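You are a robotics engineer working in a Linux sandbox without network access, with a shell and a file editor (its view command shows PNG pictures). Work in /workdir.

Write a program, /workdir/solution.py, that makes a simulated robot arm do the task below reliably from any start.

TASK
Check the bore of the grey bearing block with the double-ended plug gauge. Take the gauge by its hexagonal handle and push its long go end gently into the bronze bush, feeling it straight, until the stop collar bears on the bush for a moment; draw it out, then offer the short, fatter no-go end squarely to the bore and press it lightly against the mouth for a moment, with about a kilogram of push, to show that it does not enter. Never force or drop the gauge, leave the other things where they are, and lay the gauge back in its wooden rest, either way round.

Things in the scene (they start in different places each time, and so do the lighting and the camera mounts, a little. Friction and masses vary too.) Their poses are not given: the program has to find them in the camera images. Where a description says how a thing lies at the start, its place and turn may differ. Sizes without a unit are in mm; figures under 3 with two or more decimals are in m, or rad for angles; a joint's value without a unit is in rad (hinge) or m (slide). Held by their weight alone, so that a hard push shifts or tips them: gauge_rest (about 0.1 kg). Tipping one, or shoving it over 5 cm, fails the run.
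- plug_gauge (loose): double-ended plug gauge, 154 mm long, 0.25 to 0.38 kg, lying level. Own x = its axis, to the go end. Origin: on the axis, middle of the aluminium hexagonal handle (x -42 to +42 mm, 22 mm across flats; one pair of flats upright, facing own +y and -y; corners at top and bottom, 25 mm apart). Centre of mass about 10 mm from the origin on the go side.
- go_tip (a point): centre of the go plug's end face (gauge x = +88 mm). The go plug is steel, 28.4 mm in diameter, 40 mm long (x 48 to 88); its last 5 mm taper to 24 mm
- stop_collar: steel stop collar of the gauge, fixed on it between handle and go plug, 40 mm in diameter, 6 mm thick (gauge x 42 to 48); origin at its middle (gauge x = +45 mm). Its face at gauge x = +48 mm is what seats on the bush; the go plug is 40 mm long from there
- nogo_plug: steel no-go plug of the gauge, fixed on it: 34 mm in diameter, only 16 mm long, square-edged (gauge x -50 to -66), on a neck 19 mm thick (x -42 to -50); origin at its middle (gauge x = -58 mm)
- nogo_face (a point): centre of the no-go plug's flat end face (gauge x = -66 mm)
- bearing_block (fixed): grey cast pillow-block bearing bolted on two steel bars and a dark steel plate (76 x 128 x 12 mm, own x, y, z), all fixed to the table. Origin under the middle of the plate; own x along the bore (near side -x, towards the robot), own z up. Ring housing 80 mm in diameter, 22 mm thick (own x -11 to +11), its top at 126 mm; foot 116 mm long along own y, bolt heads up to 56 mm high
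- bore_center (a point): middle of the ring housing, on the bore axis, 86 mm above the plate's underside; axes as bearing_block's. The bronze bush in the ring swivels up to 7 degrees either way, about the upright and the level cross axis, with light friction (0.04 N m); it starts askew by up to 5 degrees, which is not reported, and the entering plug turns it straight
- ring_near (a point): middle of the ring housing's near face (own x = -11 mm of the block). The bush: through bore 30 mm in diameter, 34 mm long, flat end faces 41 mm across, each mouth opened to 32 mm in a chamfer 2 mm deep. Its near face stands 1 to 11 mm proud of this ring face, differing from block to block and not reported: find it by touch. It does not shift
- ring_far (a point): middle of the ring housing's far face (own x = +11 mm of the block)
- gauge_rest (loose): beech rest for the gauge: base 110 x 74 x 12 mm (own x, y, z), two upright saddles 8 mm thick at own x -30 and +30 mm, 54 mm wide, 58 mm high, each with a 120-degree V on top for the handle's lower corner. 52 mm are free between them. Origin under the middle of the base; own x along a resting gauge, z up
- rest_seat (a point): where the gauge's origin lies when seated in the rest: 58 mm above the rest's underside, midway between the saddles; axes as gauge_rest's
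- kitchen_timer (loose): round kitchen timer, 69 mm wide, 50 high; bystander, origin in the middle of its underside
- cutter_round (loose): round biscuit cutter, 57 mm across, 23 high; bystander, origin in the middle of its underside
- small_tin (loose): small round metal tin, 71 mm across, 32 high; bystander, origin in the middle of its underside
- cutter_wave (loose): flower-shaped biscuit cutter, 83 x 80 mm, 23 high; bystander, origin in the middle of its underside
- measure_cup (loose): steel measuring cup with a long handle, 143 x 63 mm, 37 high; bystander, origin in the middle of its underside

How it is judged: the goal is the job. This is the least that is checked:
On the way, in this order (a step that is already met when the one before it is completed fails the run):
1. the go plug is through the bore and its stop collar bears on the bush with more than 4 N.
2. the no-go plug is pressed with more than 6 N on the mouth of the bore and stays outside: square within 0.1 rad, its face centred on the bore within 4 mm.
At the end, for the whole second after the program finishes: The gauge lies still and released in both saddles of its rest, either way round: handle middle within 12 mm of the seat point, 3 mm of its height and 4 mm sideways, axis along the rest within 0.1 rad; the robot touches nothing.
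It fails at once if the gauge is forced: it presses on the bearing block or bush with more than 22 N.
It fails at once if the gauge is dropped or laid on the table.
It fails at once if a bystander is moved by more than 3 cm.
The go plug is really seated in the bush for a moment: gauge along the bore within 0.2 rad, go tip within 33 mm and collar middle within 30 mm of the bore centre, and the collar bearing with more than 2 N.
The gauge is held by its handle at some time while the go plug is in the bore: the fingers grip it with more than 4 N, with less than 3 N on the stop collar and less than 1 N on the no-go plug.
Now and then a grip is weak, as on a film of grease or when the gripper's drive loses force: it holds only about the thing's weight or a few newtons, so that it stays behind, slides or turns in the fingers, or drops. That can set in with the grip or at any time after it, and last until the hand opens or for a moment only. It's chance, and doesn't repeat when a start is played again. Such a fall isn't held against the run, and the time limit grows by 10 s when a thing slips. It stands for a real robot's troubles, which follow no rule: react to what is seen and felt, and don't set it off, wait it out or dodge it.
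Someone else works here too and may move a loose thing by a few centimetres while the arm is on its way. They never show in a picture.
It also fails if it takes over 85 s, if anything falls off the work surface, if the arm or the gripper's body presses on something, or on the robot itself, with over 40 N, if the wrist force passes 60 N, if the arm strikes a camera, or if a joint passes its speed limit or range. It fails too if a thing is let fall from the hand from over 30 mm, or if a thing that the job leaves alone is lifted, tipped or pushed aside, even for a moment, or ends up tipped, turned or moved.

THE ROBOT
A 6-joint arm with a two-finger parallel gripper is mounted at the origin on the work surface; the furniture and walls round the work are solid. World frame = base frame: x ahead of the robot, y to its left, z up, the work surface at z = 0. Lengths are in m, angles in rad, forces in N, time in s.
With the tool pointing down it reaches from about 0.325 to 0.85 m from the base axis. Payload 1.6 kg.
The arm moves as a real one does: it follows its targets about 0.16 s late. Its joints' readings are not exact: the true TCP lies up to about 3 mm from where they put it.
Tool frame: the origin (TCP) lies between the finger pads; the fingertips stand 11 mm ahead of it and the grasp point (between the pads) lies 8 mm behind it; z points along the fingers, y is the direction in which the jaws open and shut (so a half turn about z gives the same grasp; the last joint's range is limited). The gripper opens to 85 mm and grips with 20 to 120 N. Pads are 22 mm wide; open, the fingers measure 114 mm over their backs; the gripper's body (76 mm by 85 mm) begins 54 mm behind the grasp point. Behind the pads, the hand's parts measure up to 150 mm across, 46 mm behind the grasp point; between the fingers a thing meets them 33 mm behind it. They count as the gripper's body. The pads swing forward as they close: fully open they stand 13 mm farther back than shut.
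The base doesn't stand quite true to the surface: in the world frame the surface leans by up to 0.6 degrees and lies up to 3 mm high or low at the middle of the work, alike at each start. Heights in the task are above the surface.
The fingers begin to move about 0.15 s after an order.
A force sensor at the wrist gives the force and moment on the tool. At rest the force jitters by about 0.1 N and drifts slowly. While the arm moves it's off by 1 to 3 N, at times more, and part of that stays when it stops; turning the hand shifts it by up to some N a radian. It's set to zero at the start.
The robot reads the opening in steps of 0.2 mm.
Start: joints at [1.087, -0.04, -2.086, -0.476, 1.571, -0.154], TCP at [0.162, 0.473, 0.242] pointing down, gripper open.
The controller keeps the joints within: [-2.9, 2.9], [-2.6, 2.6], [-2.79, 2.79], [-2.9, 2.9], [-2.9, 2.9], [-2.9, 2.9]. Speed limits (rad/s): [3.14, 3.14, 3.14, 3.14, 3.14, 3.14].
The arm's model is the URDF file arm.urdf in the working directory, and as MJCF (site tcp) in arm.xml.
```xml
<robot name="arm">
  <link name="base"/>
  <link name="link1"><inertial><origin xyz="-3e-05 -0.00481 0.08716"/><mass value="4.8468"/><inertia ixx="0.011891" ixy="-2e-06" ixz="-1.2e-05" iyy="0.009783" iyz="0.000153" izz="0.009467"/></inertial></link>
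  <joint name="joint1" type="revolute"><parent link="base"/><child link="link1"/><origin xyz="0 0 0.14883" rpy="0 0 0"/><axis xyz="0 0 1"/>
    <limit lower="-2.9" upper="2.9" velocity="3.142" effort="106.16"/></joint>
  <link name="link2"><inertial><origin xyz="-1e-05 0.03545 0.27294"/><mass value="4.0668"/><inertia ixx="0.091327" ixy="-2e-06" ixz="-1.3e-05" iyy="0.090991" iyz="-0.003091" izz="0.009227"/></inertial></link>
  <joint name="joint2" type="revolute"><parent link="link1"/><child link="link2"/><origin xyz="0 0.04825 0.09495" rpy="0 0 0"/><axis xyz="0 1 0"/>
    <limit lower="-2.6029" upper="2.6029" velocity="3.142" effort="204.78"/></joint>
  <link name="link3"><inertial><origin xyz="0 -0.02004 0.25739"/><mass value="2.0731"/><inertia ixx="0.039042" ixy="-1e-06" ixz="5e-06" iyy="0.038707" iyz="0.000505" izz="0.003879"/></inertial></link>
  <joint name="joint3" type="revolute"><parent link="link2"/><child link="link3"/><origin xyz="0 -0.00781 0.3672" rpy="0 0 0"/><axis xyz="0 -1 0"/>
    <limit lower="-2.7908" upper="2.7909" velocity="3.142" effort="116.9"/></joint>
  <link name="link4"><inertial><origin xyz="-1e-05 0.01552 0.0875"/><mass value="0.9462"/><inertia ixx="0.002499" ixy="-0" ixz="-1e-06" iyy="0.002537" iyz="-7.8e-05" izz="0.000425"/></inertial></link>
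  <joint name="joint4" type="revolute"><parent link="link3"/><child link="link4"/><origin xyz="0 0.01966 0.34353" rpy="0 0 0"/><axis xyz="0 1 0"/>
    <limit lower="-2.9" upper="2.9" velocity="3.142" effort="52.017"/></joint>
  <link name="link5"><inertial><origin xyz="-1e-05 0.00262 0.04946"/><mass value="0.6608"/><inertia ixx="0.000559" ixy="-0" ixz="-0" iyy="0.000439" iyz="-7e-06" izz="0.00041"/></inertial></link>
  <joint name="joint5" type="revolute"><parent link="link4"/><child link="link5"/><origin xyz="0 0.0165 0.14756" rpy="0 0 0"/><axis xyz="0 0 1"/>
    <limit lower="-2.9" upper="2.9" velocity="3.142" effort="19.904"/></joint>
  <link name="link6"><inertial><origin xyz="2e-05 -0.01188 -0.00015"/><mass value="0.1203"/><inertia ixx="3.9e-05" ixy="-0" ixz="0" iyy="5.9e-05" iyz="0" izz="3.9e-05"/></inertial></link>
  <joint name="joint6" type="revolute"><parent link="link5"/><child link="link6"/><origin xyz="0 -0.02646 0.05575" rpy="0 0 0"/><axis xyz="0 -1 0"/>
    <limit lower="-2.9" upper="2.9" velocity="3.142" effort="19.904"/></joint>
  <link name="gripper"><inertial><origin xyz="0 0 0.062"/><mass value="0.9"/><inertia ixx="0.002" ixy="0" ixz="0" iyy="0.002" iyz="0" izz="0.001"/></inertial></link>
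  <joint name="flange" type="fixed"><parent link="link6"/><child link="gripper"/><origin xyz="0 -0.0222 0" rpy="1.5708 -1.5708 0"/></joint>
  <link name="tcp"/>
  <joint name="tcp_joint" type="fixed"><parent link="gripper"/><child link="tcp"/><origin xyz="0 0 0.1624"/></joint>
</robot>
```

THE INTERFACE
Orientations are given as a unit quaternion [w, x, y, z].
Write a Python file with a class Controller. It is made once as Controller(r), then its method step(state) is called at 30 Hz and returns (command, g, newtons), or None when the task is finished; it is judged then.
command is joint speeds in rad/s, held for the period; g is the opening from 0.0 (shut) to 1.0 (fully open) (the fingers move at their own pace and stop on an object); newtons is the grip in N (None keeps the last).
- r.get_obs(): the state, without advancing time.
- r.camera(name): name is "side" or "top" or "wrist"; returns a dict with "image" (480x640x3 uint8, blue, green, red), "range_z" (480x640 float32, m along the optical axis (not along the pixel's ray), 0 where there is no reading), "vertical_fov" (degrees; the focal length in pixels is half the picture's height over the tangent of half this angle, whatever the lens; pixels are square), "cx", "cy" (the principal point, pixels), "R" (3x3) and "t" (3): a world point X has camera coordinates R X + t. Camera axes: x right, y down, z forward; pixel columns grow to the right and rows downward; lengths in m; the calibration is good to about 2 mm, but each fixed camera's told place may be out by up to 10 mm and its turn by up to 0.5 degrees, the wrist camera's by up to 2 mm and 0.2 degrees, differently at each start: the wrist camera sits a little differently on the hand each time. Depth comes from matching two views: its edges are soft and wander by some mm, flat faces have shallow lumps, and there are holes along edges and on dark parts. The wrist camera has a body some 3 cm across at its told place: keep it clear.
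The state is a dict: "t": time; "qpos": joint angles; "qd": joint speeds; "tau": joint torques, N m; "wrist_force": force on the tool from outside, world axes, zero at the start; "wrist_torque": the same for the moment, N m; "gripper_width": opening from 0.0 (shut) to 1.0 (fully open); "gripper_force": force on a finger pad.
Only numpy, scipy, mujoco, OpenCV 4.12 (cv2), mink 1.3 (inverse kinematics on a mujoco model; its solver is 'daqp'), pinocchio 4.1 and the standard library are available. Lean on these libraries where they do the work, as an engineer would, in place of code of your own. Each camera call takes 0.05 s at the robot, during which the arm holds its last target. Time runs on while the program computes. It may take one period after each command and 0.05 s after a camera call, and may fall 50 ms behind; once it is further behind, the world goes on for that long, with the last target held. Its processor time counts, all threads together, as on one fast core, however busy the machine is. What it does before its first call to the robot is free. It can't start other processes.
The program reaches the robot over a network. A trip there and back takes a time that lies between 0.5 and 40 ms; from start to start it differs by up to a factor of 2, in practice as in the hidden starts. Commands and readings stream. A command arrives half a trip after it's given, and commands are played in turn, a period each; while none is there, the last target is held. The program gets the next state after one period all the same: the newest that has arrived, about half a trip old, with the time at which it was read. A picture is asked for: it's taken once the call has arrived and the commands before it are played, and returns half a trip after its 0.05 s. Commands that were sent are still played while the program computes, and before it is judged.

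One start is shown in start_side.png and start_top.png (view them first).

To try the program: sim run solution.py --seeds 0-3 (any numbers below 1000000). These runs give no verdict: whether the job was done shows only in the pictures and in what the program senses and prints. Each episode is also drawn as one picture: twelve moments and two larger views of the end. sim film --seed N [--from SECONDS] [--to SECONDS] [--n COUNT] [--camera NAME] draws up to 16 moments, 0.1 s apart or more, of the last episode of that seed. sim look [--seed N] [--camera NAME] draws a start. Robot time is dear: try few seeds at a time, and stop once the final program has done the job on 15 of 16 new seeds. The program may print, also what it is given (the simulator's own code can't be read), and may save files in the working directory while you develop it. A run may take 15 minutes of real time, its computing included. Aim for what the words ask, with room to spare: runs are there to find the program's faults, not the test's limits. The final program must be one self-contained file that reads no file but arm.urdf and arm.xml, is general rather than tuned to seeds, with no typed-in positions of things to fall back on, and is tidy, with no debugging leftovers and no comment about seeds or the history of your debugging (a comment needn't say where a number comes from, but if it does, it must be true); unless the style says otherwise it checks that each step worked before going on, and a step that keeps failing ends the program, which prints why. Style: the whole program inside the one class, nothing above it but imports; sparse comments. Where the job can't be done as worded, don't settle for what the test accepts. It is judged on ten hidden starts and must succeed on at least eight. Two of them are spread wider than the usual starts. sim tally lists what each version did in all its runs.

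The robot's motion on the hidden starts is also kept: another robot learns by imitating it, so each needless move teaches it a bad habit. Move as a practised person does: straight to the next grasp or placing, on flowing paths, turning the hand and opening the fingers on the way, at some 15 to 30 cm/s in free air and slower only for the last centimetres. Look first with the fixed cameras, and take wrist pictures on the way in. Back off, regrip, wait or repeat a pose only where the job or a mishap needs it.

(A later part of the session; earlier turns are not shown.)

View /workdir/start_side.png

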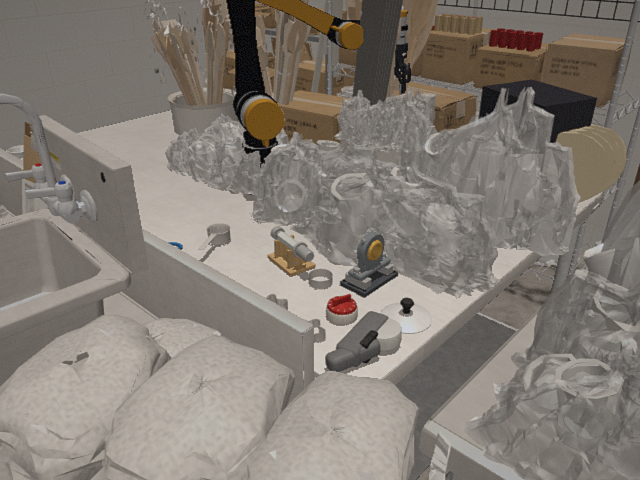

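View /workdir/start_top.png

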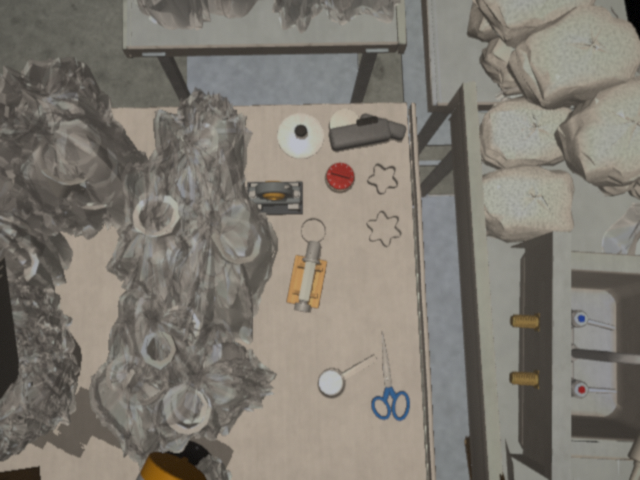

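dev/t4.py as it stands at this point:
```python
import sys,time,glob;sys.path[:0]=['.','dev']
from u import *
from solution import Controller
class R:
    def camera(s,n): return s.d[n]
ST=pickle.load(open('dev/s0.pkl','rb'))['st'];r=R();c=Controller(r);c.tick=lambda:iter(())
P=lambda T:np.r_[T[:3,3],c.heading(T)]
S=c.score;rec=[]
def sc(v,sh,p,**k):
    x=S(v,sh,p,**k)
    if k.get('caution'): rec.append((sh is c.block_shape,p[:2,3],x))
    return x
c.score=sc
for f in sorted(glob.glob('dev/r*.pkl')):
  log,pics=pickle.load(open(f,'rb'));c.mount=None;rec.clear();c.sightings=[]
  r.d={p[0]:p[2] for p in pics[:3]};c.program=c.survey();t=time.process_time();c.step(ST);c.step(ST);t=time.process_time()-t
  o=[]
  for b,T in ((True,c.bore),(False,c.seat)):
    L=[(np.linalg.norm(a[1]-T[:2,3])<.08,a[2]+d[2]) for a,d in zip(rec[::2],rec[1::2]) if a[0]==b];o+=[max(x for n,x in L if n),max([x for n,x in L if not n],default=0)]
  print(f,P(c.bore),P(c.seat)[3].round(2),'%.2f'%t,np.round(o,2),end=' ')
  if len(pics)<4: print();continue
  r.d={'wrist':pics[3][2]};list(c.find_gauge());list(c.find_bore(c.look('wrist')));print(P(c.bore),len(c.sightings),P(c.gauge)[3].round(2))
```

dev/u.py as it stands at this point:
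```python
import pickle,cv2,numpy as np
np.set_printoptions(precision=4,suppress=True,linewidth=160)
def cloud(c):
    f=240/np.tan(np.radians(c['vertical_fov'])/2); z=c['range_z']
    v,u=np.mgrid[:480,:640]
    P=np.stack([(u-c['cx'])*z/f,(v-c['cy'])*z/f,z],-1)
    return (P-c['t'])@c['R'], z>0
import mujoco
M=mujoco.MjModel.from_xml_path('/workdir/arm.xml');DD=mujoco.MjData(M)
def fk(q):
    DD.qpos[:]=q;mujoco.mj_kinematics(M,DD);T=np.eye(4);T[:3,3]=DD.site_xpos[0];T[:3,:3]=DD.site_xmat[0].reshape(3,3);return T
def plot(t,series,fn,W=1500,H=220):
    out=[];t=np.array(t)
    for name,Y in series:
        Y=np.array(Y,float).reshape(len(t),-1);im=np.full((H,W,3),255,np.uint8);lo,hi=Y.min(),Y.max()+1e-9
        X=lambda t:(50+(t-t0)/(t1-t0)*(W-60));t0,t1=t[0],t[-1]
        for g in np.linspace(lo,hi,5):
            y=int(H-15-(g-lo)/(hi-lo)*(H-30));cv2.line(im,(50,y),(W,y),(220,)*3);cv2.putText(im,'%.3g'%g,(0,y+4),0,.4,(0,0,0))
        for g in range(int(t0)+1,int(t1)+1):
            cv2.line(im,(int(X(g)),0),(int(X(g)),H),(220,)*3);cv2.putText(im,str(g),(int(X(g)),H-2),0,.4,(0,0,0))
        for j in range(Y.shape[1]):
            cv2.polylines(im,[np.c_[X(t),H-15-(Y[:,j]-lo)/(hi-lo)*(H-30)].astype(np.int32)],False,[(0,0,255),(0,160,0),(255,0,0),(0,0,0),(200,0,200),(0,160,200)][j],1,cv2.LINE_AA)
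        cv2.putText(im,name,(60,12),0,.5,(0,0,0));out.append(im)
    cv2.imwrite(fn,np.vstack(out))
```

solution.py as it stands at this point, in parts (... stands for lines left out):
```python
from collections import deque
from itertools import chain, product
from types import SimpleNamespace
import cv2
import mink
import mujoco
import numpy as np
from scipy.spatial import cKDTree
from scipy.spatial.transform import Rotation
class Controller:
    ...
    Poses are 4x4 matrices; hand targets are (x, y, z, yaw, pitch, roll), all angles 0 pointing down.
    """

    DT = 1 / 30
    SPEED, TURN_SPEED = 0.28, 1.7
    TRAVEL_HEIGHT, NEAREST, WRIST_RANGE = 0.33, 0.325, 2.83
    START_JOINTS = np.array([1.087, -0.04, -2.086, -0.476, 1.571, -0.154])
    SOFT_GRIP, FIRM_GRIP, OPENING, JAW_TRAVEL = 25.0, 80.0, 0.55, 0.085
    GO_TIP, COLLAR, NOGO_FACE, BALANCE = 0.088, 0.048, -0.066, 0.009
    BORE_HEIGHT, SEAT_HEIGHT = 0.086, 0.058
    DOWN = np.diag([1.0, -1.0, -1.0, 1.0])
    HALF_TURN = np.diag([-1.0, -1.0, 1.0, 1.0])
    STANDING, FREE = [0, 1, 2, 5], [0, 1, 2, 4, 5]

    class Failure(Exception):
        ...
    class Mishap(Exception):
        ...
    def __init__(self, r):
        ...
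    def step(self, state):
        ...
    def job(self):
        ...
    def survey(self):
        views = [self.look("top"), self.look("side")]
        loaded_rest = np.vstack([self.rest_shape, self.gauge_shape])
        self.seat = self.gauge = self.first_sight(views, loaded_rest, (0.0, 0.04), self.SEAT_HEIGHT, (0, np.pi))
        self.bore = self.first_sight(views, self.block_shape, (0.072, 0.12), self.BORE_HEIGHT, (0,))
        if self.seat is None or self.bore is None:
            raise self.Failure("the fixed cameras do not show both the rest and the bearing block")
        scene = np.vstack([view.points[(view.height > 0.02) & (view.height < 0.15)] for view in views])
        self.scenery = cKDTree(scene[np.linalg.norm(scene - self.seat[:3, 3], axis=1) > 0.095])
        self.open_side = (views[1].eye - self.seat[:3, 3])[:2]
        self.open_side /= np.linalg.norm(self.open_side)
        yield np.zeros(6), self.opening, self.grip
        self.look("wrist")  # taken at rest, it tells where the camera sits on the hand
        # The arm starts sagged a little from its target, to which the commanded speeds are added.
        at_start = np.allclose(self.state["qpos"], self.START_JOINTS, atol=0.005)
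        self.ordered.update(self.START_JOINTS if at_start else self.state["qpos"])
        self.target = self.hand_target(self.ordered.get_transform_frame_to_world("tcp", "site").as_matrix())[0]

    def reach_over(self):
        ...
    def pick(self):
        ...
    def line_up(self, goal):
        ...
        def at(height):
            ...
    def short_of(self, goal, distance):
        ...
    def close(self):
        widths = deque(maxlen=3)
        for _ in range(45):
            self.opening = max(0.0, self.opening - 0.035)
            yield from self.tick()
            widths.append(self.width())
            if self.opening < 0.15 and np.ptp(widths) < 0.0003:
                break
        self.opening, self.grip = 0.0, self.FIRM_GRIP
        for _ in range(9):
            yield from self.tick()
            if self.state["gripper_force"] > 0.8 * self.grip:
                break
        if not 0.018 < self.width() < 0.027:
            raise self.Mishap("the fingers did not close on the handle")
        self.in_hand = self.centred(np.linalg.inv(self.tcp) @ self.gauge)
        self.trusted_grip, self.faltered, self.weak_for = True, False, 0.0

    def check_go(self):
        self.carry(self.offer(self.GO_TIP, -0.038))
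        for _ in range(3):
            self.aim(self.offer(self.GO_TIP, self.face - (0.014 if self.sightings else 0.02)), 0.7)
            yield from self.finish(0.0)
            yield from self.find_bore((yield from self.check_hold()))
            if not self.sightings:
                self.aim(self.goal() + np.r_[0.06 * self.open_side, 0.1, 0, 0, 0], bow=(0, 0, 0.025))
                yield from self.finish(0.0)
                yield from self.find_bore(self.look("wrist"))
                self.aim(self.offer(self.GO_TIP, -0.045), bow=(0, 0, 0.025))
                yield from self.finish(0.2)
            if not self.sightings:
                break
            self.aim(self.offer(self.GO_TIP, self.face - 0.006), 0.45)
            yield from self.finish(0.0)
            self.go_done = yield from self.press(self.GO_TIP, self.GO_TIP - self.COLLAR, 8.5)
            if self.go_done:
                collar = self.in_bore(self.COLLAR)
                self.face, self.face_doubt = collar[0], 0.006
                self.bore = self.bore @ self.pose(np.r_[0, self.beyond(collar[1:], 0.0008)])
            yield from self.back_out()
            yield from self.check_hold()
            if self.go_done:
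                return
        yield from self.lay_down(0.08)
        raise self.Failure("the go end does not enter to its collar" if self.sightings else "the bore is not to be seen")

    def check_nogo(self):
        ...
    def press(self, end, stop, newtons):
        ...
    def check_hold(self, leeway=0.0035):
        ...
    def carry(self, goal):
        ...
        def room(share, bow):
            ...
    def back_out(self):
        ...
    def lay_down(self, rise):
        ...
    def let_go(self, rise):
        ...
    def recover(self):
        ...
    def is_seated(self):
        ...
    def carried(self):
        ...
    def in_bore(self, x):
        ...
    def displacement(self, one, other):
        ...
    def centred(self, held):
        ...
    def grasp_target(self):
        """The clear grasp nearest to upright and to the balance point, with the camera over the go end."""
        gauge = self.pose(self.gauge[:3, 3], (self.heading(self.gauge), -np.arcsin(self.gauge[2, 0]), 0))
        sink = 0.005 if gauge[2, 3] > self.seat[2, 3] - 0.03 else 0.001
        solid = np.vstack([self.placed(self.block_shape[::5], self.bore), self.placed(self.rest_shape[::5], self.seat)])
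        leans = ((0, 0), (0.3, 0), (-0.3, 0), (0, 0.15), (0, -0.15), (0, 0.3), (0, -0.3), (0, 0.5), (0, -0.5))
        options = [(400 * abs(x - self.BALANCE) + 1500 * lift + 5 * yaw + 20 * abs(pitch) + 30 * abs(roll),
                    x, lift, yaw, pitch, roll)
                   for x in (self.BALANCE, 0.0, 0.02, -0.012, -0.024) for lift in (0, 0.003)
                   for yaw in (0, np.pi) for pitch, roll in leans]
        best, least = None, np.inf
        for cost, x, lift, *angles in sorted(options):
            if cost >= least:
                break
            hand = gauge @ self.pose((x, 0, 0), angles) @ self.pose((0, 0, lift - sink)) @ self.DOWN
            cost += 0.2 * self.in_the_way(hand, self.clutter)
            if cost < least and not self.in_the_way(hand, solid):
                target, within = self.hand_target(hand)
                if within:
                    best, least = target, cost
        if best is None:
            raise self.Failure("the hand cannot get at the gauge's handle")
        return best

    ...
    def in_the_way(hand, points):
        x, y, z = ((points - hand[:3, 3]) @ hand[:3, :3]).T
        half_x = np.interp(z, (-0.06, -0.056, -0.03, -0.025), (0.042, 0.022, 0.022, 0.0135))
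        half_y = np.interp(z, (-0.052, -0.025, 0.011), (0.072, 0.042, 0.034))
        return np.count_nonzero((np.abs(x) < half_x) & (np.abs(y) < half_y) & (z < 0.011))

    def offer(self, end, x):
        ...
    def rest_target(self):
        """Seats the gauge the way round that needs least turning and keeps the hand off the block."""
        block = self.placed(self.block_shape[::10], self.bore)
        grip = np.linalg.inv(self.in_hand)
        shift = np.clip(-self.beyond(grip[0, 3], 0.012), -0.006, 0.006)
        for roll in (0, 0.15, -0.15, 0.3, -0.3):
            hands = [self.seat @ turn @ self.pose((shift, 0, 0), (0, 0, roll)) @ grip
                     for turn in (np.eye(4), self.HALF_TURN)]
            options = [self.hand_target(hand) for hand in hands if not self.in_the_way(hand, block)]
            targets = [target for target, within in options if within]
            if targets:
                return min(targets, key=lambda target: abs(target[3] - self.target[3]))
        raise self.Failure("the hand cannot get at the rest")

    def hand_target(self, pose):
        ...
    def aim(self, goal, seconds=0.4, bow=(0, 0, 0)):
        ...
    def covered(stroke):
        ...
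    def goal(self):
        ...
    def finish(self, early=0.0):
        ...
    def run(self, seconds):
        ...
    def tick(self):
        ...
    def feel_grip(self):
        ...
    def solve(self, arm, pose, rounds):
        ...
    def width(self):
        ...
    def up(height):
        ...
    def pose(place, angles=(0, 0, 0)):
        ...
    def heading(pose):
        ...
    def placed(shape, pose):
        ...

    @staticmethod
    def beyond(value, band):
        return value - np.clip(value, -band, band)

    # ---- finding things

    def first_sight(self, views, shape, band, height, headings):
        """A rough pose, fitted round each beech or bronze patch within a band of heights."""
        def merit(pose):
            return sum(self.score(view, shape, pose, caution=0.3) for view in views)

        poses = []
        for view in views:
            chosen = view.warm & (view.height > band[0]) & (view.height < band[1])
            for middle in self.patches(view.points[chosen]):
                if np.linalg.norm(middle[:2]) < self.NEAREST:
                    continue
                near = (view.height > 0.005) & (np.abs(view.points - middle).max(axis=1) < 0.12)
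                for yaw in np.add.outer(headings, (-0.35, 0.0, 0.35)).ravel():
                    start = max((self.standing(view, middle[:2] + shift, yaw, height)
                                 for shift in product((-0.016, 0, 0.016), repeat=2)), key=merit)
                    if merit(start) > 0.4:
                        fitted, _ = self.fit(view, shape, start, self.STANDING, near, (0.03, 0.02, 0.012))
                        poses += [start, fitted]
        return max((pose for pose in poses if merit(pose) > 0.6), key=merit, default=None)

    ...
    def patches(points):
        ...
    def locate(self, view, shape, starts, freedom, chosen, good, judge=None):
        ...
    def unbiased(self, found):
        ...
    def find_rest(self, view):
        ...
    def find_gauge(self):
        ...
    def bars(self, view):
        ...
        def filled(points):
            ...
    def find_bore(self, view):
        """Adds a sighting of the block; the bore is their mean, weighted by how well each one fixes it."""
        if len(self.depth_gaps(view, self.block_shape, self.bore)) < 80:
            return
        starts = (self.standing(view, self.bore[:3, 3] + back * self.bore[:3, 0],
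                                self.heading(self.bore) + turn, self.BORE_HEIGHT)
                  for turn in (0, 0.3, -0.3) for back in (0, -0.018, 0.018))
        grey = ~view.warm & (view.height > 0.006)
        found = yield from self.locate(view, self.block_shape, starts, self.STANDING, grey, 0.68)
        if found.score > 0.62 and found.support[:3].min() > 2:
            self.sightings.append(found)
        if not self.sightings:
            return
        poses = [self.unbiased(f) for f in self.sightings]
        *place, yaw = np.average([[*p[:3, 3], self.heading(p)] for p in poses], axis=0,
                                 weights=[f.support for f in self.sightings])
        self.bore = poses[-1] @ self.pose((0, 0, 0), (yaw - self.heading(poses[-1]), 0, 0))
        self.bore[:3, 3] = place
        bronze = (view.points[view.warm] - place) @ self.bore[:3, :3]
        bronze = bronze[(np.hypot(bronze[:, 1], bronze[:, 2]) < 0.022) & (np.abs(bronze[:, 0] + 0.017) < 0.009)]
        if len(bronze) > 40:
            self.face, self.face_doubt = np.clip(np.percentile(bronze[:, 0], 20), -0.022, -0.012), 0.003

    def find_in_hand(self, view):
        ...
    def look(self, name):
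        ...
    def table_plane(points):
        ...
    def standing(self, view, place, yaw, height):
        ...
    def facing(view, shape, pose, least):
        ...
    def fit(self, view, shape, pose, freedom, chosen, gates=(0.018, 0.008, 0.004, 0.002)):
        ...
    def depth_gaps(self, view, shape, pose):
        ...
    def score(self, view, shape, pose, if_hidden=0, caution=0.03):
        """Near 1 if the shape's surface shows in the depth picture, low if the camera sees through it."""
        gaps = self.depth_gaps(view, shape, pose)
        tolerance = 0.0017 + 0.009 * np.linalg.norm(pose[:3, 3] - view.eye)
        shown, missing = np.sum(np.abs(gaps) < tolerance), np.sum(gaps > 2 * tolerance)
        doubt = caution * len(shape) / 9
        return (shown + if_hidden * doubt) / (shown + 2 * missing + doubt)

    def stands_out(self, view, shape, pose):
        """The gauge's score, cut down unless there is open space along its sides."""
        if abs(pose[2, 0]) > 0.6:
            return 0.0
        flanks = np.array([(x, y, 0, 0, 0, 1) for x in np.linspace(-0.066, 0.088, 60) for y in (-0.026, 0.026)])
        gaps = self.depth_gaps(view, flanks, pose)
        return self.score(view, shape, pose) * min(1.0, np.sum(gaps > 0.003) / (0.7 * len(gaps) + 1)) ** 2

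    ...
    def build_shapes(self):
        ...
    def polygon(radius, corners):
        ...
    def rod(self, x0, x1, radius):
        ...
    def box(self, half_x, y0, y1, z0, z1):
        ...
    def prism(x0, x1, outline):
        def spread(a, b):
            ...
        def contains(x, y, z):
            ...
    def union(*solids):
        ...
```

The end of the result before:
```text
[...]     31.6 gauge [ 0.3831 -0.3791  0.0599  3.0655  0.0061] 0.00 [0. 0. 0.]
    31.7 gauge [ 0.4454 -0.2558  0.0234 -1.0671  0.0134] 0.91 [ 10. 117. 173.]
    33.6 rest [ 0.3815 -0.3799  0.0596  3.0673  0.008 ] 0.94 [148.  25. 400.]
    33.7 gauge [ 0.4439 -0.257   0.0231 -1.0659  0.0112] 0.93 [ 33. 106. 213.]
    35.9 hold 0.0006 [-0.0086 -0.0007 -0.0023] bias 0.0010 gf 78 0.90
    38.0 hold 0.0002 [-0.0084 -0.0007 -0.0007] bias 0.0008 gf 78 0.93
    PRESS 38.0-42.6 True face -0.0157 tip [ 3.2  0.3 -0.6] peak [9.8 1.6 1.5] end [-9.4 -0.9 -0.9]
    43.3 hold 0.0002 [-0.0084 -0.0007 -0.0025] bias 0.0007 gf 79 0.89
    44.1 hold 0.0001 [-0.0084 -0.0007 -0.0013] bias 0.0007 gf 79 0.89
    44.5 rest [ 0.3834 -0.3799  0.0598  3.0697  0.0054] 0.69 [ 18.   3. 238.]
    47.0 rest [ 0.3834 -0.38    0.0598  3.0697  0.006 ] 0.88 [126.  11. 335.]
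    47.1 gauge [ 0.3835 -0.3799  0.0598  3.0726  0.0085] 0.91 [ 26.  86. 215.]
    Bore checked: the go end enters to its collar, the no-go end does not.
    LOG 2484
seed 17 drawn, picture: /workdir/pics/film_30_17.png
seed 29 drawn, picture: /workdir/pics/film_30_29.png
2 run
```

```bash
cd /workdir; grep -A14 'seed 29: ran' dev/out.txt; cp dev/ed.py dev/edit11.py; cat >> dev/edit11.py <<'EOF'
rep('''                        poses += [start, fitted]
''','''                        poses += [start, fitted] if np.cos(self.heading(fitted) - yaw) > 0.96 else [start]
''')
between("        starts = (self.standing(view, self.bore[:3, 3] + back","        if not self.sightings:\n            return",'''        starts = (self.standing(view, self.bore[:3, 3] + back * self.bore[:3, 0], yaw, self.BORE_HEIGHT)
                  for back in (0, -0.018, 0.018) for yaw in (self.heading(self.bore), -0.25, 0.25))
        grey = ~view.warm & (view.height > 0.006)
        found = yield from self.locate(view, self.block_shape, starts, self.STANDING, grey, 0.72, self.stands_true)
        if found.score > 0.66 and found.support[:3].min() > 1.5:
            self.sightings.append(found)
''')
rep("    def stands_out",'''    def stands_true(self, view, shape, pose):
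        """The block's score, provided that it stands on the table with its near side to the robot."""
        height = pose[2, 3] - view.table @ (*pose[:2, 3], 1)
        plausible = abs(height - self.BORE_HEIGHT) < 0.003 and abs(self.heading(pose)) < 0.8
        return self.score(view, shape, pose) if plausible else 0.0

    def stands_out''')
open('/workdir/solution.py','w').write(s)
EOF
python dev/edit11.py; OMP_NUM_THREADS=1 python dev/t4.py
python - <<'E'
import sys;sys.path[:0]=['dev','.']
from u import *
from solution import Controller
class R:
    def camera(s,n): return s.d[n]
r=R();c=Controller(r);c.tick=lambda:iter(());log,pics=pickle.load(open('dev/r17.pkl','rb'))
r.d={p[0]:p[2] for p in pics[:3]};c.program=c.survey();c.step(log[0][0]);c.step(log[0][0]);c.bore=log[-1][3];r.d={'wrist':pics[-1][2]};list(c.find_gauge())
g=c.pose(c.gauge[:3,3],(c.heading(c.gauge),-np.arcsin(c.gauge[2,0]),0))
for x in (.026,.02,.009,-.012,-.024,-.028):
  print(x,[(ro,c.in_the_way(h,c.placed(c.rest_shape,c.seat)),c.in_the_way(h,c.placed(c.block_shape,c.bore)),c.in_the_way(h,c.clutter)) for ro in (0,.3,-.3) for h in [g@c.pose((x,0,0),(0,0,ro))@c.pose((0,0,.002))@c.DOWN]])
E
```

```text
seed 29: ran (48.39 s, 0.54 s of it while the program computed)
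  peaks (forces smoothed over 0.04 s; joint_speed as a share of its limit): {'wrist_N': 11.7, 'joint_speed': 0.54}
  printed:
    5.2 rest [ 0.3865 -0.378   0.06    3.088   0.0058] 0.90 [ 36.  10. 185.]
    5.2 gauge [ 0.3826 -0.3784  0.0598 -0.0617 -0.0054] 0.87 [ 17.  72. 190.]
    5.3 block [ 0.5377 -0.2922  0.0896 -0.135  -0.0051] 0.83 [14. 12. 55.]
    8.3 rest [ 0.3846 -0.3801  0.0599  3.0895  0.0062] 0.88 [112.  12. 359.]
    8.3 gauge [ 0.3807 -0.38    0.0599 -0.0579 -0.0032] 0.92 [ 29.  91. 212.]
    Mishap at 10.3 s: the gauge slipped out of the fingers
    11.5 rest [ 0.3844 -0.3797  0.0599  3.0883  0.006 ] 0.88 [ 71.  10. 335.]
    11.6 gauge [ 0.3802 -0.3795  0.0598 -0.0536 -0.0012] 0.91 [ 24.  75. 178.]
    12.3 rest [ 0.3842 -0.3801  0.0599  3.0876  0.0062] 0.92 [128.  17. 427.]
    12.4 gauge [ 0.3802 -0.3795  0.0599 -0.0537 -0.004 ] 0.91 [ 33.  84. 228.]
    Mishap at 14.4 s: the grip has gone weak
    Mishap at 14.5 s: the gauge slipped out of the fingers
dev/r0.pkl [ 0.56   -0.2677  0.0909  0.2796] -0.0 0.61 [1.18 0.   1.22 0.5 ] [ 0.5632 -0.2668  0.0906  0.3055] 1 0.01
dev/r10.pkl [ 0.5754 -0.3471  0.0814  0.2082] 0.0 0.54 [1.13 0.   0.97 0.53] [ 0.5747 -0.3449  0.0864  0.2204] 1 -0.01
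dev/r11.pkl [ 0.5784 -0.2011  0.0843 -0.35  ] 0.28 0.60 [0.95 0.01 1.07 0.81] [ 0.5858 -0.1943  0.0889 -0.2625] 1 0.26
dev/r14.pkl [ 0.5937 -0.3412  0.0856  0.2538] 0.12 0.64 [1.02 0.   0.99 0.45] [ 0.5935 -0.3283  0.088   0.2372] 1 0.14
dev/r17.pkl [ 0.5917 -0.2806  0.0827 -0.029 ] 0.14 0.89 [1.18 0.   1.15 0.74] [ 0.6008 -0.2813  0.0902 -0.0719] 1 0.09
dev/r18.pkl [ 0.525  -0.2377  0.0856  0.1337] -0.09 0.64 [1.17 0.   1.17 0.65] [ 0.5208 -0.2421  0.091   0.1051] 1 -0.09
dev/r21.pkl [ 0.5107 -0.226   0.087  -0.3811] 0.09 0.54 [1.12 0.   1.1  0.53] [ 0.5154 -0.2276  0.0888 -0.2926] 1 0.05
dev/r23.pkl [ 0.5987 -0.3461  0.084   0.1176] 0.27 0.71 [1.14 0.   1.18 0.66] [ 0.5983 -0.3345  0.0885  0.1273] 1 0.31
dev/r28.pkl [ 0.4603 -0.1741  0.0886  0.35  ] -0.18 0.46 [0.89 0.01 1.28 0.  ] [ 0.4811 -0.1835  0.0893 -0.2065] 1 -0.17
dev/r29.pkl [ 0.536  -0.2971  0.0749 -0.1469] 3.14 0.59 [1.14 0.   1.03 0.69] [ 0.5377 -0.2922  0.0896 -0.135 ] 1 -0.06
dev/r4.pkl [ 0.6221 -0.2336  0.0817 -0.2491] -0.15 0.61 [1.25 0.   1.14 0.63] [ 0.6294 -0.2311  0.0875 -0.2336] 1 -0.18
dev/r5.pkl [ 0.6157 -0.2076  0.0885  0.1723] 0.22 0.69 [1.19 0.   1.19 0.9 ] [ 0.6188 -0.2012  0.0899  0.1514] 1 0.22
dev/r6.pkl [ 0.5672 -0.2977  0.088   0.    ] 0.0 0.50 [1.11 0.   1.01 0.28] [ 0.5634 -0.3012  0.0891 -0.057 ] 1 -0.09
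dev/r7.pkl [ 0.5897 -0.2184  0.0934 -0.1041] 0.2 0.62 [1.2  0.03 1.31 0.51] [ 0.5937 -0.2159  0.0877 -0.1465] 1 0.21
0.026 [(0, np.int64(159), np.int64(0), np.int64(0)), (0.3, np.int64(639), np.int64(0), np.int64(0)), (-0.3, np.int64(32), np.int64(146), np.int64(0))]
0.02 [(0, np.int64(266), np.int64(0), np.int64(0)), (0.3, np.int64(795), np.int64(0), np.int64(0)), (-0.3, np.int64(92), np.int64(79), np.int64(0))]
0.009 [(0, np.int64(621), np.int64(0), np.int64(2)), (0.3, np.int64(1055), np.int64(0), np.int64(0)), (-0.3, np.int64(347), np.int64(0), np.int64(2))]
-0.012 [(0, np.int64(404), np.int64(0), np.int64(4)), (0.3, np.int64(595), np.int64(0), np.int64(0)), (-0.3, np.int64(357), np.int64(0), np.int64(8))]
-0.024 [(0, np.int64(70), np.int64(0), np.int64(1)), (0.3, np.int64(241), np.int64(0), np.int64(0)), (-0.3, np.int64(35), np.int64(0), np.int64(6))]
-0.028 [(0, np.int64(24), np.int64(0), np.int64(1)), (0.3, np.int64(202), np.int64(0), np.int64(0)), (-0.3, np.int64(0), np.int64(0), np.int64(6))]
```

```bash
cd /workdir; cp dev/ed.py dev/edit12.py; cat >> dev/edit12.py <<'EOF'
rep(", (0, np.pi))\n",")\n");rep("self.BORE_HEIGHT, (0,))","self.BORE_HEIGHT)");rep("height, headings):","height):")
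rep("np.add.outer(headings, (-0.35, 0.0, 0.35)).ravel()","(-0.45, -0.15, 0.15, 0.45)")
rep("80.0, 0.55, 0.085","80.0, 0.5, 0.085");rep("(0.072, 0.042, 0.034)","(0.07, 0.039, 0.031)")
rep("-0.006, 0.006)","-0.006, 0.013)");rep("0.0, 0.02, -0.012, -0.024)","0.0, 0.019, -0.012, -0.026)")
rep('''                break
        if not 0.018''','''                break
        else:
            raise self.Mishap("the grip does not tighten")
        if not 0.018''')
open('/workdir/solution.py','w').write(s)
EOF
python dev/edit12.py; OMP_NUM_THREADS=1 python dev/t4.py; sed -n 1,420p solution.py
```

```text
dev/r0.pkl [ 0.5601 -0.2675  0.0905  0.3059] 0.04 0.58 [1.19 0.   1.18 0.48] [ 0.5632 -0.2668  0.0906  0.3057] 1 0.01
dev/r10.pkl [ 0.5754 -0.347   0.0814  0.2089] -0.01 0.49 [1.13 0.   0.95 0.47] [ 0.5747 -0.3449  0.0864  0.2204] 1 -0.01
dev/r11.pkl [ 0.58   -0.1983  0.0853 -0.3631] 0.26 0.53 [0.99 0.01 1.04 0.83] [ 0.5858 -0.1943  0.0889 -0.2622] 1 0.26
dev/r14.pkl [ 0.5936 -0.3413  0.0859  0.256 ] 0.13 0.57 [1.02 0.   0.99 0.55] [ 0.5935 -0.3283  0.088   0.2372] 1 0.14
dev/r17.pkl [ 0.5917 -0.2805  0.0827 -0.0278] 0.15 0.80 [1.18 0.   1.13 0.72] [ 0.6008 -0.2813  0.0902 -0.0719] 1 0.09
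dev/r18.pkl [ 0.5221 -0.2375  0.0846  0.2243] -0.15 0.59 [1.17 0.   1.17 0.59] [ 0.5208 -0.242   0.091   0.1051] 1 -0.09
dev/r21.pkl [ 0.5104 -0.226   0.0871 -0.3945] 0.15 0.54 [1.12 0.   1.14 0.45] [ 0.5154 -0.2277  0.0888 -0.2948] 1 0.05
dev/r23.pkl [ 0.5987 -0.3476  0.0855  0.15  ] 0.27 0.62 [1.14 0.   1.19 0.6 ] [ 0.5983 -0.3345  0.0885  0.1273] 1 0.31
dev/r28.pkl [ 0.4763 -0.1741  0.0887  0.15  ] -0.17 0.46 [0.89 0.02 1.28 0.  ] [ 0.4812 -0.1835  0.0892 -0.2074] 1 -0.17
dev/r29.pkl [ 0.539  -0.2968  0.0749 -0.15  ] -0.06 0.55 [1.15 0.   0.98 0.63] [ 0.5377 -0.2922  0.0896 -0.135 ] 1 -0.06
dev/r4.pkl [ 0.6228 -0.232   0.0833 -0.2665] -0.27 0.57 [1.24 0.   1.15 0.6 ] [ 0.6294 -0.2311  0.0875 -0.2338] 1 -0.18
dev/r5.pkl [ 0.616  -0.2076  0.0883  0.1663] 0.21 0.63 [1.18 0.   1.19 0.92] [ 0.6188 -0.2012  0.0899  0.1514] 1 0.22
dev/r6.pkl [ 0.5672 -0.2977  0.088   0.15  ] -0.15 0.51 [1.1  0.   1.03 0.26] [ 0.5634 -0.3012  0.0891 -0.057 ] 1 -0.09
dev/r7.pkl [ 0.5903 -0.2185  0.0926 -0.1257] 0.22 0.61 [1.22 0.02 1.31 0.49] [ 0.5937 -0.2159  0.0877 -0.1461] 1 0.21
from collections import deque
from itertools import chain, product
from types import SimpleNamespace

import cv2
import mink
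import mujoco
import numpy as np
from scipy.spatial import cKDTree
from scipy.spatial.transform import Rotation


class Controller:
    """Checks a bore with a plug gauge. The job is a generator that yields one command a period.

    Poses are 4x4 matrices; hand targets are (x, y, z, yaw, pitch, roll), all angles 0 pointing down.
    """

    DT = 1 / 30
    SPEED, TURN_SPEED = 0.28, 1.7
    TRAVEL_HEIGHT, NEAREST, WRIST_RANGE = 0.33, 0.325, 2.83
    START_JOINTS = np.array([1.087, -0.04, -2.086, -0.476, 1.571, -0.154])
    SOFT_GRIP, FIRM_GRIP, OPENING, JAW_TRAVEL = 25.0, 80.0, 0.5, 0.085
    GO_TIP, COLLAR, NOGO_FACE, BALANCE = 0.088, 0.048, -0.066, 0.009
    BORE_HEIGHT, SEAT_HEIGHT = 0.086, 0.058
    DOWN = np.diag([1.0, -1.0, -1.0, 1.0])
    HALF_TURN = np.diag([-1.0, -1.0, 1.0, 1.0])
    STANDING, FREE = [0, 1, 2, 5], [0, 1, 2, 4, 5]

    class Failure(Exception):
        """Ends the program."""

    class Mishap(Exception):
        """Is put right by taking the gauge afresh."""

    def __init__(self, r):
        cv2.setNumThreads(1)
        self.r = r
        model = mujoco.MjModel.from_xml_path("arm.xml")
        model.jnt_limited[:] = 0
        self.ordered, self.measured, self.trial = (mink.Configuration(model) for _ in range(3))
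        self.task = mink.FrameTask("tcp", "site", position_cost=1.0, orientation_cost=0.3)
        self.build_shapes()
        self.state = self.tcp = self.target = None
        self.strokes = []
        self.opening, self.grip, self.weak_for = 1.0, self.SOFT_GRIP, 0.0
        self.forces = deque(maxlen=6)
        self.mount, self.camera_bias = None, 0.0
        self.gauge = self.seat = self.bore = self.in_hand = None
        self.face, self.face_doubt = -0.022, 0.011
        self.clutter = np.empty((0, 3))
        self.sightings, self.open_side, self.scenery = [], None, None
        self.trusted_grip = self.faltered = self.go_done = self.nogo_done = False
        self.program = self.job()

    def step(self, state):
        self.state = state
        self.measured.update(state["qpos"])
        self.tcp = self.measured.get_transform_frame_to_world("tcp", "site").as_matrix()
        self.forces.append(np.array(state["wrist_force"]))
        try:
            return next(self.program, None)
        except self.Failure as why:
            print(f"Stopped: {why}")
            return None

    # ---- the job

    def job(self):
        yield from self.survey()
        for attempt in range(6):
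            try:
                yield from self.recover() if attempt else self.reach_over()
                if not (self.nogo_done and self.is_seated()):
                    yield from self.pick()
                    if not self.go_done:
                        yield from self.check_go()
                    if not self.nogo_done:
                        yield from self.check_nogo()
                    yield from self.lay_down(0.08)
                if not self.is_seated():
                    raise self.Mishap("the gauge does not lie properly in its rest")
                print("Bore checked: the go end enters to its collar, the no-go end does not.")
                return
            except self.Mishap as why:
                print(f"Mishap at {self.state['t']:.1f} s: {why}")
                self.strokes, self.trusted_grip = [], False
        raise self.Failure("too many mishaps")

    def survey(self):
        views = [self.look("top"), self.look("side")]
        loaded_rest = np.vstack([self.rest_shape, self.gauge_shape])
        self.seat = self.gauge = self.first_sight(views, loaded_rest, (0.0, 0.04), self.SEAT_HEIGHT)
        self.bore = self.first_sight(views, self.block_shape, (0.072, 0.12), self.BORE_HEIGHT)
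        if self.seat is None or self.bore is None:
            raise self.Failure("the fixed cameras do not show both the rest and the bearing block")
        scene = np.vstack([view.points[(view.height > 0.02) & (view.height < 0.15)] for view in views])
        self.scenery = cKDTree(scene[np.linalg.norm(scene - self.seat[:3, 3], axis=1) > 0.095])
        self.open_side = (views[1].eye - self.seat[:3, 3])[:2]
        self.open_side /= np.linalg.norm(self.open_side)
        yield np.zeros(6), self.opening, self.grip
        self.look("wrist")  # taken at rest, it tells where the camera sits on the hand
        # The arm starts sagged a little from its target, to which the commanded speeds are added.
        at_start = np.allclose(self.state["qpos"], self.START_JOINTS, atol=0.005)
        self.ordered.update(self.START_JOINTS if at_start else self.state["qpos"])
        self.target = self.hand_target(self.ordered.get_transform_frame_to_world("tcp", "site").as_matrix())[0]

    def reach_over(self):
        above = self.grasp_target() + self.up(0.19)
        self.aim(self.target + self.up(self.TRAVEL_HEIGHT - self.target[2]), 0.8)
        yield from self.run(0.3)
        middle = (self.target[:2] + above[:2]) / 2
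        radius = (np.linalg.norm(self.target[:2]) + np.linalg.norm(above[:2])) / 2
        bow = middle * max(0.85 * radius / np.linalg.norm(middle) - 1, 0)
        self.aim(above + self.up(self.TRAVEL_HEIGHT - above[2]), bow=np.append(bow, 0))
        yield from self.finish(1.0)
        self.opening = self.OPENING
        self.aim(above, 1.1)
        yield from self.finish(0.35)
        self.aim(above - self.up(0.05), 0.8)
        yield from self.run(0.15)
        yield from self.find_bore((yield from self.find_gauge()))

    def pick(self):
        for _ in range(4):
            goal = self.grasp_target()
            yield from self.line_up(goal)
            self.aim(self.short_of(goal, 0.045), 0.8)
            yield from self.finish(0.15)
            before = self.gauge
            yield from self.find_gauge()
            if self.displacement(before, self.gauge) < 0.007:
                break
        else:
            raise self.Mishap("the gauge does not keep still")
        goal = self.grasp_target()
        yield from self.line_up(goal)
        self.aim(goal, 0.4 + 10 * (self.goal()[2] - goal[2]))
        zero = np.mean(self.forces, axis=0)
        for command in self.finish(-0.03):
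            if np.linalg.norm(self.forces[-1] - zero) > 10:
                self.target[:3] = self.tcp[:3, 3] + (0, 0, 0.003)
                raise self.Mishap("the fingers met something on the way to the handle")
            yield command
        yield from self.close()
        yield from self.back_out()
        self.aim(self.goal() + self.up(self.bore[2, 3] + 0.005 - self.carried()[2, 3]), 0.6)
        yield from self.finish(0.25 if self.is_seated() else 0.0)
        if not self.is_seated():
            yield from self.check_hold(0.015)

    def line_up(self, goal):
        """Moves level onto a grasp's line of approach, above the block if the way is long."""
        def at(height):
            return self.short_of(goal, max(height - goal[2], 0.045) / np.prod(np.cos(goal[4:])))

        height = self.goal()[2]
        change = at(height) - self.goal()
        far = np.linalg.norm(change[:2]) > 0.025 or np.abs(change[3:]).max() > 0.25
        if far and not self.is_seated() and height < self.bore[2, 3] + 0.07:
            height = self.bore[2, 3] + 0.07
            self.aim(self.goal() + self.up(height - self.goal()[2]))
            yield from self.finish(0.1)
        self.aim(at(height))
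        if far:
            yield from self.finish(0.2)

    def short_of(self, goal, distance):
        return goal + np.r_[distance * self.pose(goal[:3], goal[3:])[:3, 2], 0, 0, 0]

    def close(self):
        widths = deque(maxlen=3)
        for _ in range(45):
            self.opening = max(0.0, self.opening - 0.035)
            yield from self.tick()
            widths.append(self.width())
            if self.opening < 0.15 and np.ptp(widths) < 0.0003:
                break
        self.opening, self.grip = 0.0, self.FIRM_GRIP
        for _ in range(9):
            yield from self.tick()
            if self.state["gripper_force"] > 0.8 * self.grip:
                break
        else:
            raise self.Mishap("the grip does not tighten")
        if not 0.018 < self.width() < 0.027:
            raise self.Mishap("the fingers did not close on the handle")
        self.in_hand = self.centred(np.linalg.inv(self.tcp) @ self.gauge)
        self.trusted_grip, self.faltered, self.weak_for = True, False, 0.0

    def check_go(self):
        self.carry(self.offer(self.GO_TIP, -0.038))
        for _ in range(3):
            self.aim(self.offer(self.GO_TIP, self.face - (0.014 if self.sightings else 0.02)), 0.7)
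            yield from self.finish(0.0)
            yield from self.find_bore((yield from self.check_hold()))
            if not self.sightings:
                self.aim(self.goal() + np.r_[0.06 * self.open_side, 0.1, 0, 0, 0], bow=(0, 0, 0.025))
                yield from self.finish(0.0)
                yield from self.find_bore(self.look("wrist"))
                self.aim(self.offer(self.GO_TIP, -0.045), bow=(0, 0, 0.025))
                yield from self.finish(0.2)
            if not self.sightings:
                break
            self.aim(self.offer(self.GO_TIP, self.face - 0.006), 0.45)
            yield from self.finish(0.0)
            self.go_done = yield from self.press(self.GO_TIP, self.GO_TIP - self.COLLAR, 8.5)
            if self.go_done:
                collar = self.in_bore(self.COLLAR)
                self.face, self.face_doubt = collar[0], 0.006
                self.bore = self.bore @ self.pose(np.r_[0, self.beyond(collar[1:], 0.0008)])
            yield from self.back_out()
            yield from self.check_hold()
            if self.go_done:
                return
        yield from self.lay_down(0.08)
        raise self.Failure("the go end does not enter to its collar" if self.sightings else "the bore is not to be seen")

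    def check_nogo(self):
        self.carry(self.offer(self.NOGO_FACE, self.face - 0.022))
        yield from self.finish(0.45)
        for _ in range(3):
            self.aim(self.offer(self.NOGO_FACE, self.face - 0.007), 0.6)
            yield from self.finish(0.0)
            yield from self.check_hold()
            borne = yield from self.press(self.NOGO_FACE, 0.0, 10.0)
            self.trusted_grip = not borne
            yield from self.back_out()
            yield from self.check_hold()
            if borne:
                self.nogo_done = True
                return
        yield from self.lay_down(0.08)
        raise self.Failure("the no-go end does not bear on the mouth of the bore")

    def press(self, end, stop, newtons):
        """Feeds an end of the gauge along the bore by feel; true if it came to bear at the depth `stop`."""
        axes = self.bore[:3, :3]
        bearing = speed = 0.0
        for count in range(round(14 / self.DT)):
            if self.faltered:
                yield from self.check_hold()
            if count < 10:
                zero = np.mean(self.forces, axis=0)
            force = (self.forces[-1] - zero) @ axes
            tip = self.in_bore(end)
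            depth, push = tip[0] - self.face, -force[0]
            home = depth > stop - 0.006
            bearing = bearing + self.DT if push > newtons - 1.2 else 0.0
            if bearing > (0.7 if home else 2.0):
                return home
            if depth > stop + self.face_doubt + 0.003:
                break
            limit = 0.013 if depth > self.face_doubt + 0.002 and tip[0] < stop - 0.026 else 0.005
            speed = min(speed + 0.002, limit * np.clip((newtons - push) / 9, -2, 1))
            # Outside the bore keep to its axis; inside let it lead, until the collar bears.
            aside = np.zeros(2)
            if stop == 0 or (depth < -0.001 and push < 1.5):
                aside = -1.5 * tip[1:]
            elif not home or push < 3:
                aside = 0.0005 * self.beyond(force[1:], 1.5)
            self.target[:3] += axes @ np.r_[speed, aside] * self.DT
            yield from self.tick()
        return False

    def check_hold(self, leeway=0.0035):
        view = self.look("wrist")
        if (yield from self.find_in_hand(view)) > leeway:
            raise self.Mishap("the gauge has moved in the fingers")
        return view

    def carry(self, goal):
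        """Aims the held gauge at a goal on the flattest arc that passes clear of the block."""
        start, block = self.goal(), self.placed(self.block_shape[::4], self.bore)
        tree = cKDTree(block)

        def room(share, bow):
            target = start + share * (goal - start)
            hand = self.pose(target[:3] + 4 * share * (1 - share) * bow, target[3:]) @ self.DOWN
            gauge = self.placed(self.gauge_shape[::20], hand @ self.in_hand)
            return 0.0 if self.in_the_way(hand, block) else tree.query(gauge, distance_upper_bound=0.015)[0].min()

        needed = 0.8 * min(0.015, room(0, 0), room(1, 0))
        side = np.sign(((start + goal)[:3] / 2 - self.bore[:3, 3]) @ self.bore[:3, 1])
        arcs = product((0, -0.015, -0.03, -0.05, -0.07), (0, 0.02 * side, 0.04 * side), (0.005, 0.04, 0.12))
        for arc in sorted(arcs, key=np.linalg.norm):
            bow = self.bore[:3, :3] @ arc
            if all(room(share, bow) >= needed for share in np.linspace(0.06, 0.94, 14)):
                return self.aim(goal, 0.8, bow)
        raise self.Failure("there is no clear way past the bearing block")

    def back_out(self):
        """Draws the gauge straight back until both its ends are clear of the bush."""
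        gauge = np.linalg.inv(self.bore) @ self.carried()
        ends = gauge[:3, 3] + np.outer((self.GO_TIP, self.NOGO_FACE), gauge[:3, 0])
        front = ends[ends[:, 0].argmax()]
        way = front[0] - self.face + 0.02
        if 0.008 < way < 0.08 and abs(front[1]) < 0.06 and front[2] > -0.015:
            self.aim(self.goal() - np.r_[way * self.bore[:3, 0], 0, 0, 0], 0.2 + 20 * way)
            yield from self.finish(0.2)

    def lay_down(self, rise):
        self.trusted_grip = False
        droop = self.GO_TIP * abs(self.carried()[2, 0])
        lacking = self.seat[2, 3] + 0.026 + droop - self.carried()[2, 3]
        if lacking > 0.002:
            self.aim(self.goal() + self.up(lacking + 0.005))
            yield from self.finish(0.1)
        for height in (0.03 + droop, 0.14):
            self.carry(self.rest_target() + self.up(height))
            yield from self.finish(0.1)
            view = self.look("wrist")
            yield from self.find_in_hand(view)
            if (yield from self.find_rest(view)):
                break
        else:
            raise self.Failure("the rest is not to be seen")
        goal = self.rest_target() + self.up(0.005)
        change = goal - self.goal()
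        self.aim(goal - self.up(change[2]))
        if np.linalg.norm(change[:2]) > 0.006 or abs(change[3]) > 0.1:
            yield from self.finish(0.0)
            yield from self.find_rest(self.look("wrist"))
        self.aim(self.rest_target() + self.up(0.005), 0.6)
        yield from self.finish(-0.1)
        zero = np.mean(self.forces, axis=0)
        for _ in range(45):
            low = (self.tcp @ self.in_hand)[2, 3] < self.seat[2, 3] + 0.003
            if (self.forces[-1] - zero)[2] > (2.5 if low else 6.0):
                break
            self.target[2] -= 0.008 * self.DT
            yield from self.tick()
        yield from self.let_go(rise)

    def let_go(self, rise):
        if self.in_hand is not None:
            self.gauge, self.in_hand = self.tcp @ self.in_hand, None
        self.opening, self.grip = self.OPENING, self.SOFT_GRIP
        yield from self.run(0.3)
        self.aim(self.goal() + self.up(rise), 0.7)
        yield from self.finish(0.4)
        self.aim(np.r_[self.goal()[:4], 0, 0])
        yield from self.finish(-0.1)
        yield from self.find_gauge()

    def recover(self):
        if self.in_hand is not None:
            yield from self.back_out()
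            yield from self.find_in_hand(self.look("wrist"))
            yield from self.lay_down(0.045)
        else:
            self.aim(self.goal() + self.up(0.02))
            yield from self.let_go(0.03)

    # ---- where the gauge is and where the hand goes

    def is_seated(self):
        gauge = np.linalg.inv(self.seat) @ self.gauge
        return np.all(np.abs(gauge[:3, 3]) < (0.009, 0.003, 0.0025)) and np.linalg.norm(gauge[1:3, 0]) < 0.07

    def carried(self):
        goal = self.goal()
        return self.pose(goal[:3], goal[3:]) @ self.DOWN @ self.in_hand

    def in_bore(self, x):
        return (np.linalg.inv(self.bore) @ self.tcp @ self.in_hand @ (x, 0, 0, 1))[:3]

    def displacement(self, one, other):
        return max(np.linalg.norm((one - other) @ (x, 0, 0, 1)) for x in (self.GO_TIP, self.NOGO_FACE))

    def centred(self, held):
        """A pose in the hand as the jaws allow it: midway between the pads and along them."""
        yaw = 0.0 if held[0, 0] > 0 else np.pi
        return self.DOWN @ self.pose((held[0, 3], 0, -held[2, 3]), (yaw, np.arcsin(held[2, 0]), 0))

    def grasp_target(self):
        """The clear grasp nearest to upright and to the balance point, with the camera over the go end."""
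        gauge = self.pose(self.gauge[:3, 3], (self.heading(self.gauge), -np.arcsin(self.gauge[2, 0]), 0))
        sink = 0.005 if gauge[2, 3] > self.seat[2, 3] - 0.03 else 0.001
        solid = np.vstack([self.placed(self.block_shape[::5], self.bore), self.placed(self.rest_shape[::5], self.seat)])
        leans = ((0, 0), (0.3, 0), (-0.3, 0), (0, 0.15), (0, -0.15), (0, 0.3), (0, -0.3), (0, 0.5), (0, -0.5))
        options = [(400 * abs(x - self.BALANCE) + 1500 * lift + 5 * yaw + 20 * abs(pitch) + 30 * abs(roll),
                    x, lift, yaw, pitch, roll)
                   for x in (self.BALANCE, 0.0, 0.019, -0.012, -0.026) for lift in (0, 0.003)
                   for yaw in (0, np.pi) for pitch, roll in leans]
        best, least = None, np.inf
        for cost, x, lift, *angles in sorted(options):
            if cost >= least:
                break
            hand = gauge @ self.pose((x, 0, 0), angles) @ self.pose((0, 0, lift - sink)) @ self.DOWN
            cost += 0.2 * self.in_the_way(hand, self.clutter)
            if cost < least and not self.in_the_way(hand, solid):
                target, within = self.hand_target(hand)
                if within:
                    best, least = target, cost
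        if best is None:
            raise self.Failure("the hand cannot get at the gauge's handle")
        return best

    @staticmethod
    def in_the_way(hand, points):
        x, y, z = ((points - hand[:3, 3]) @ hand[:3, :3]).T
        half_x = np.interp(z, (-0.06, -0.056, -0.03, -0.025), (0.042, 0.022, 0.022, 0.0135))
        half_y = np.interp(z, (-0.052, -0.025, 0.011), (0.07, 0.039, 0.031))
        return np.count_nonzero((np.abs(x) < half_x) & (np.abs(y) < half_y) & (z < 0.011))

    def offer(self, end, x):
        """Puts an end of the gauge on the bore axis at x, rolling the hand if the wrist needs it."""
        turn = np.eye(4) if end > 0 else self.HALF_TURN
        hand = turn @ self.pose((-end, 0, 0)) @ np.linalg.inv(self.in_hand)
        for roll in sorted(np.linspace(-0.8, 0.8, 17), key=abs):
            target, within = self.hand_target(self.bore @ self.pose((x, 0, 0), (0, 0, roll)) @ hand)
            if within:
                return target
        raise self.Failure("the bore is out of reach")

    def rest_target(self):
        """Seats the gauge the way round that needs least turning and keeps the hand off the block."""
        block = self.placed(self.block_shape[::10], self.bore)
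        grip = np.linalg.inv(self.in_hand)
```

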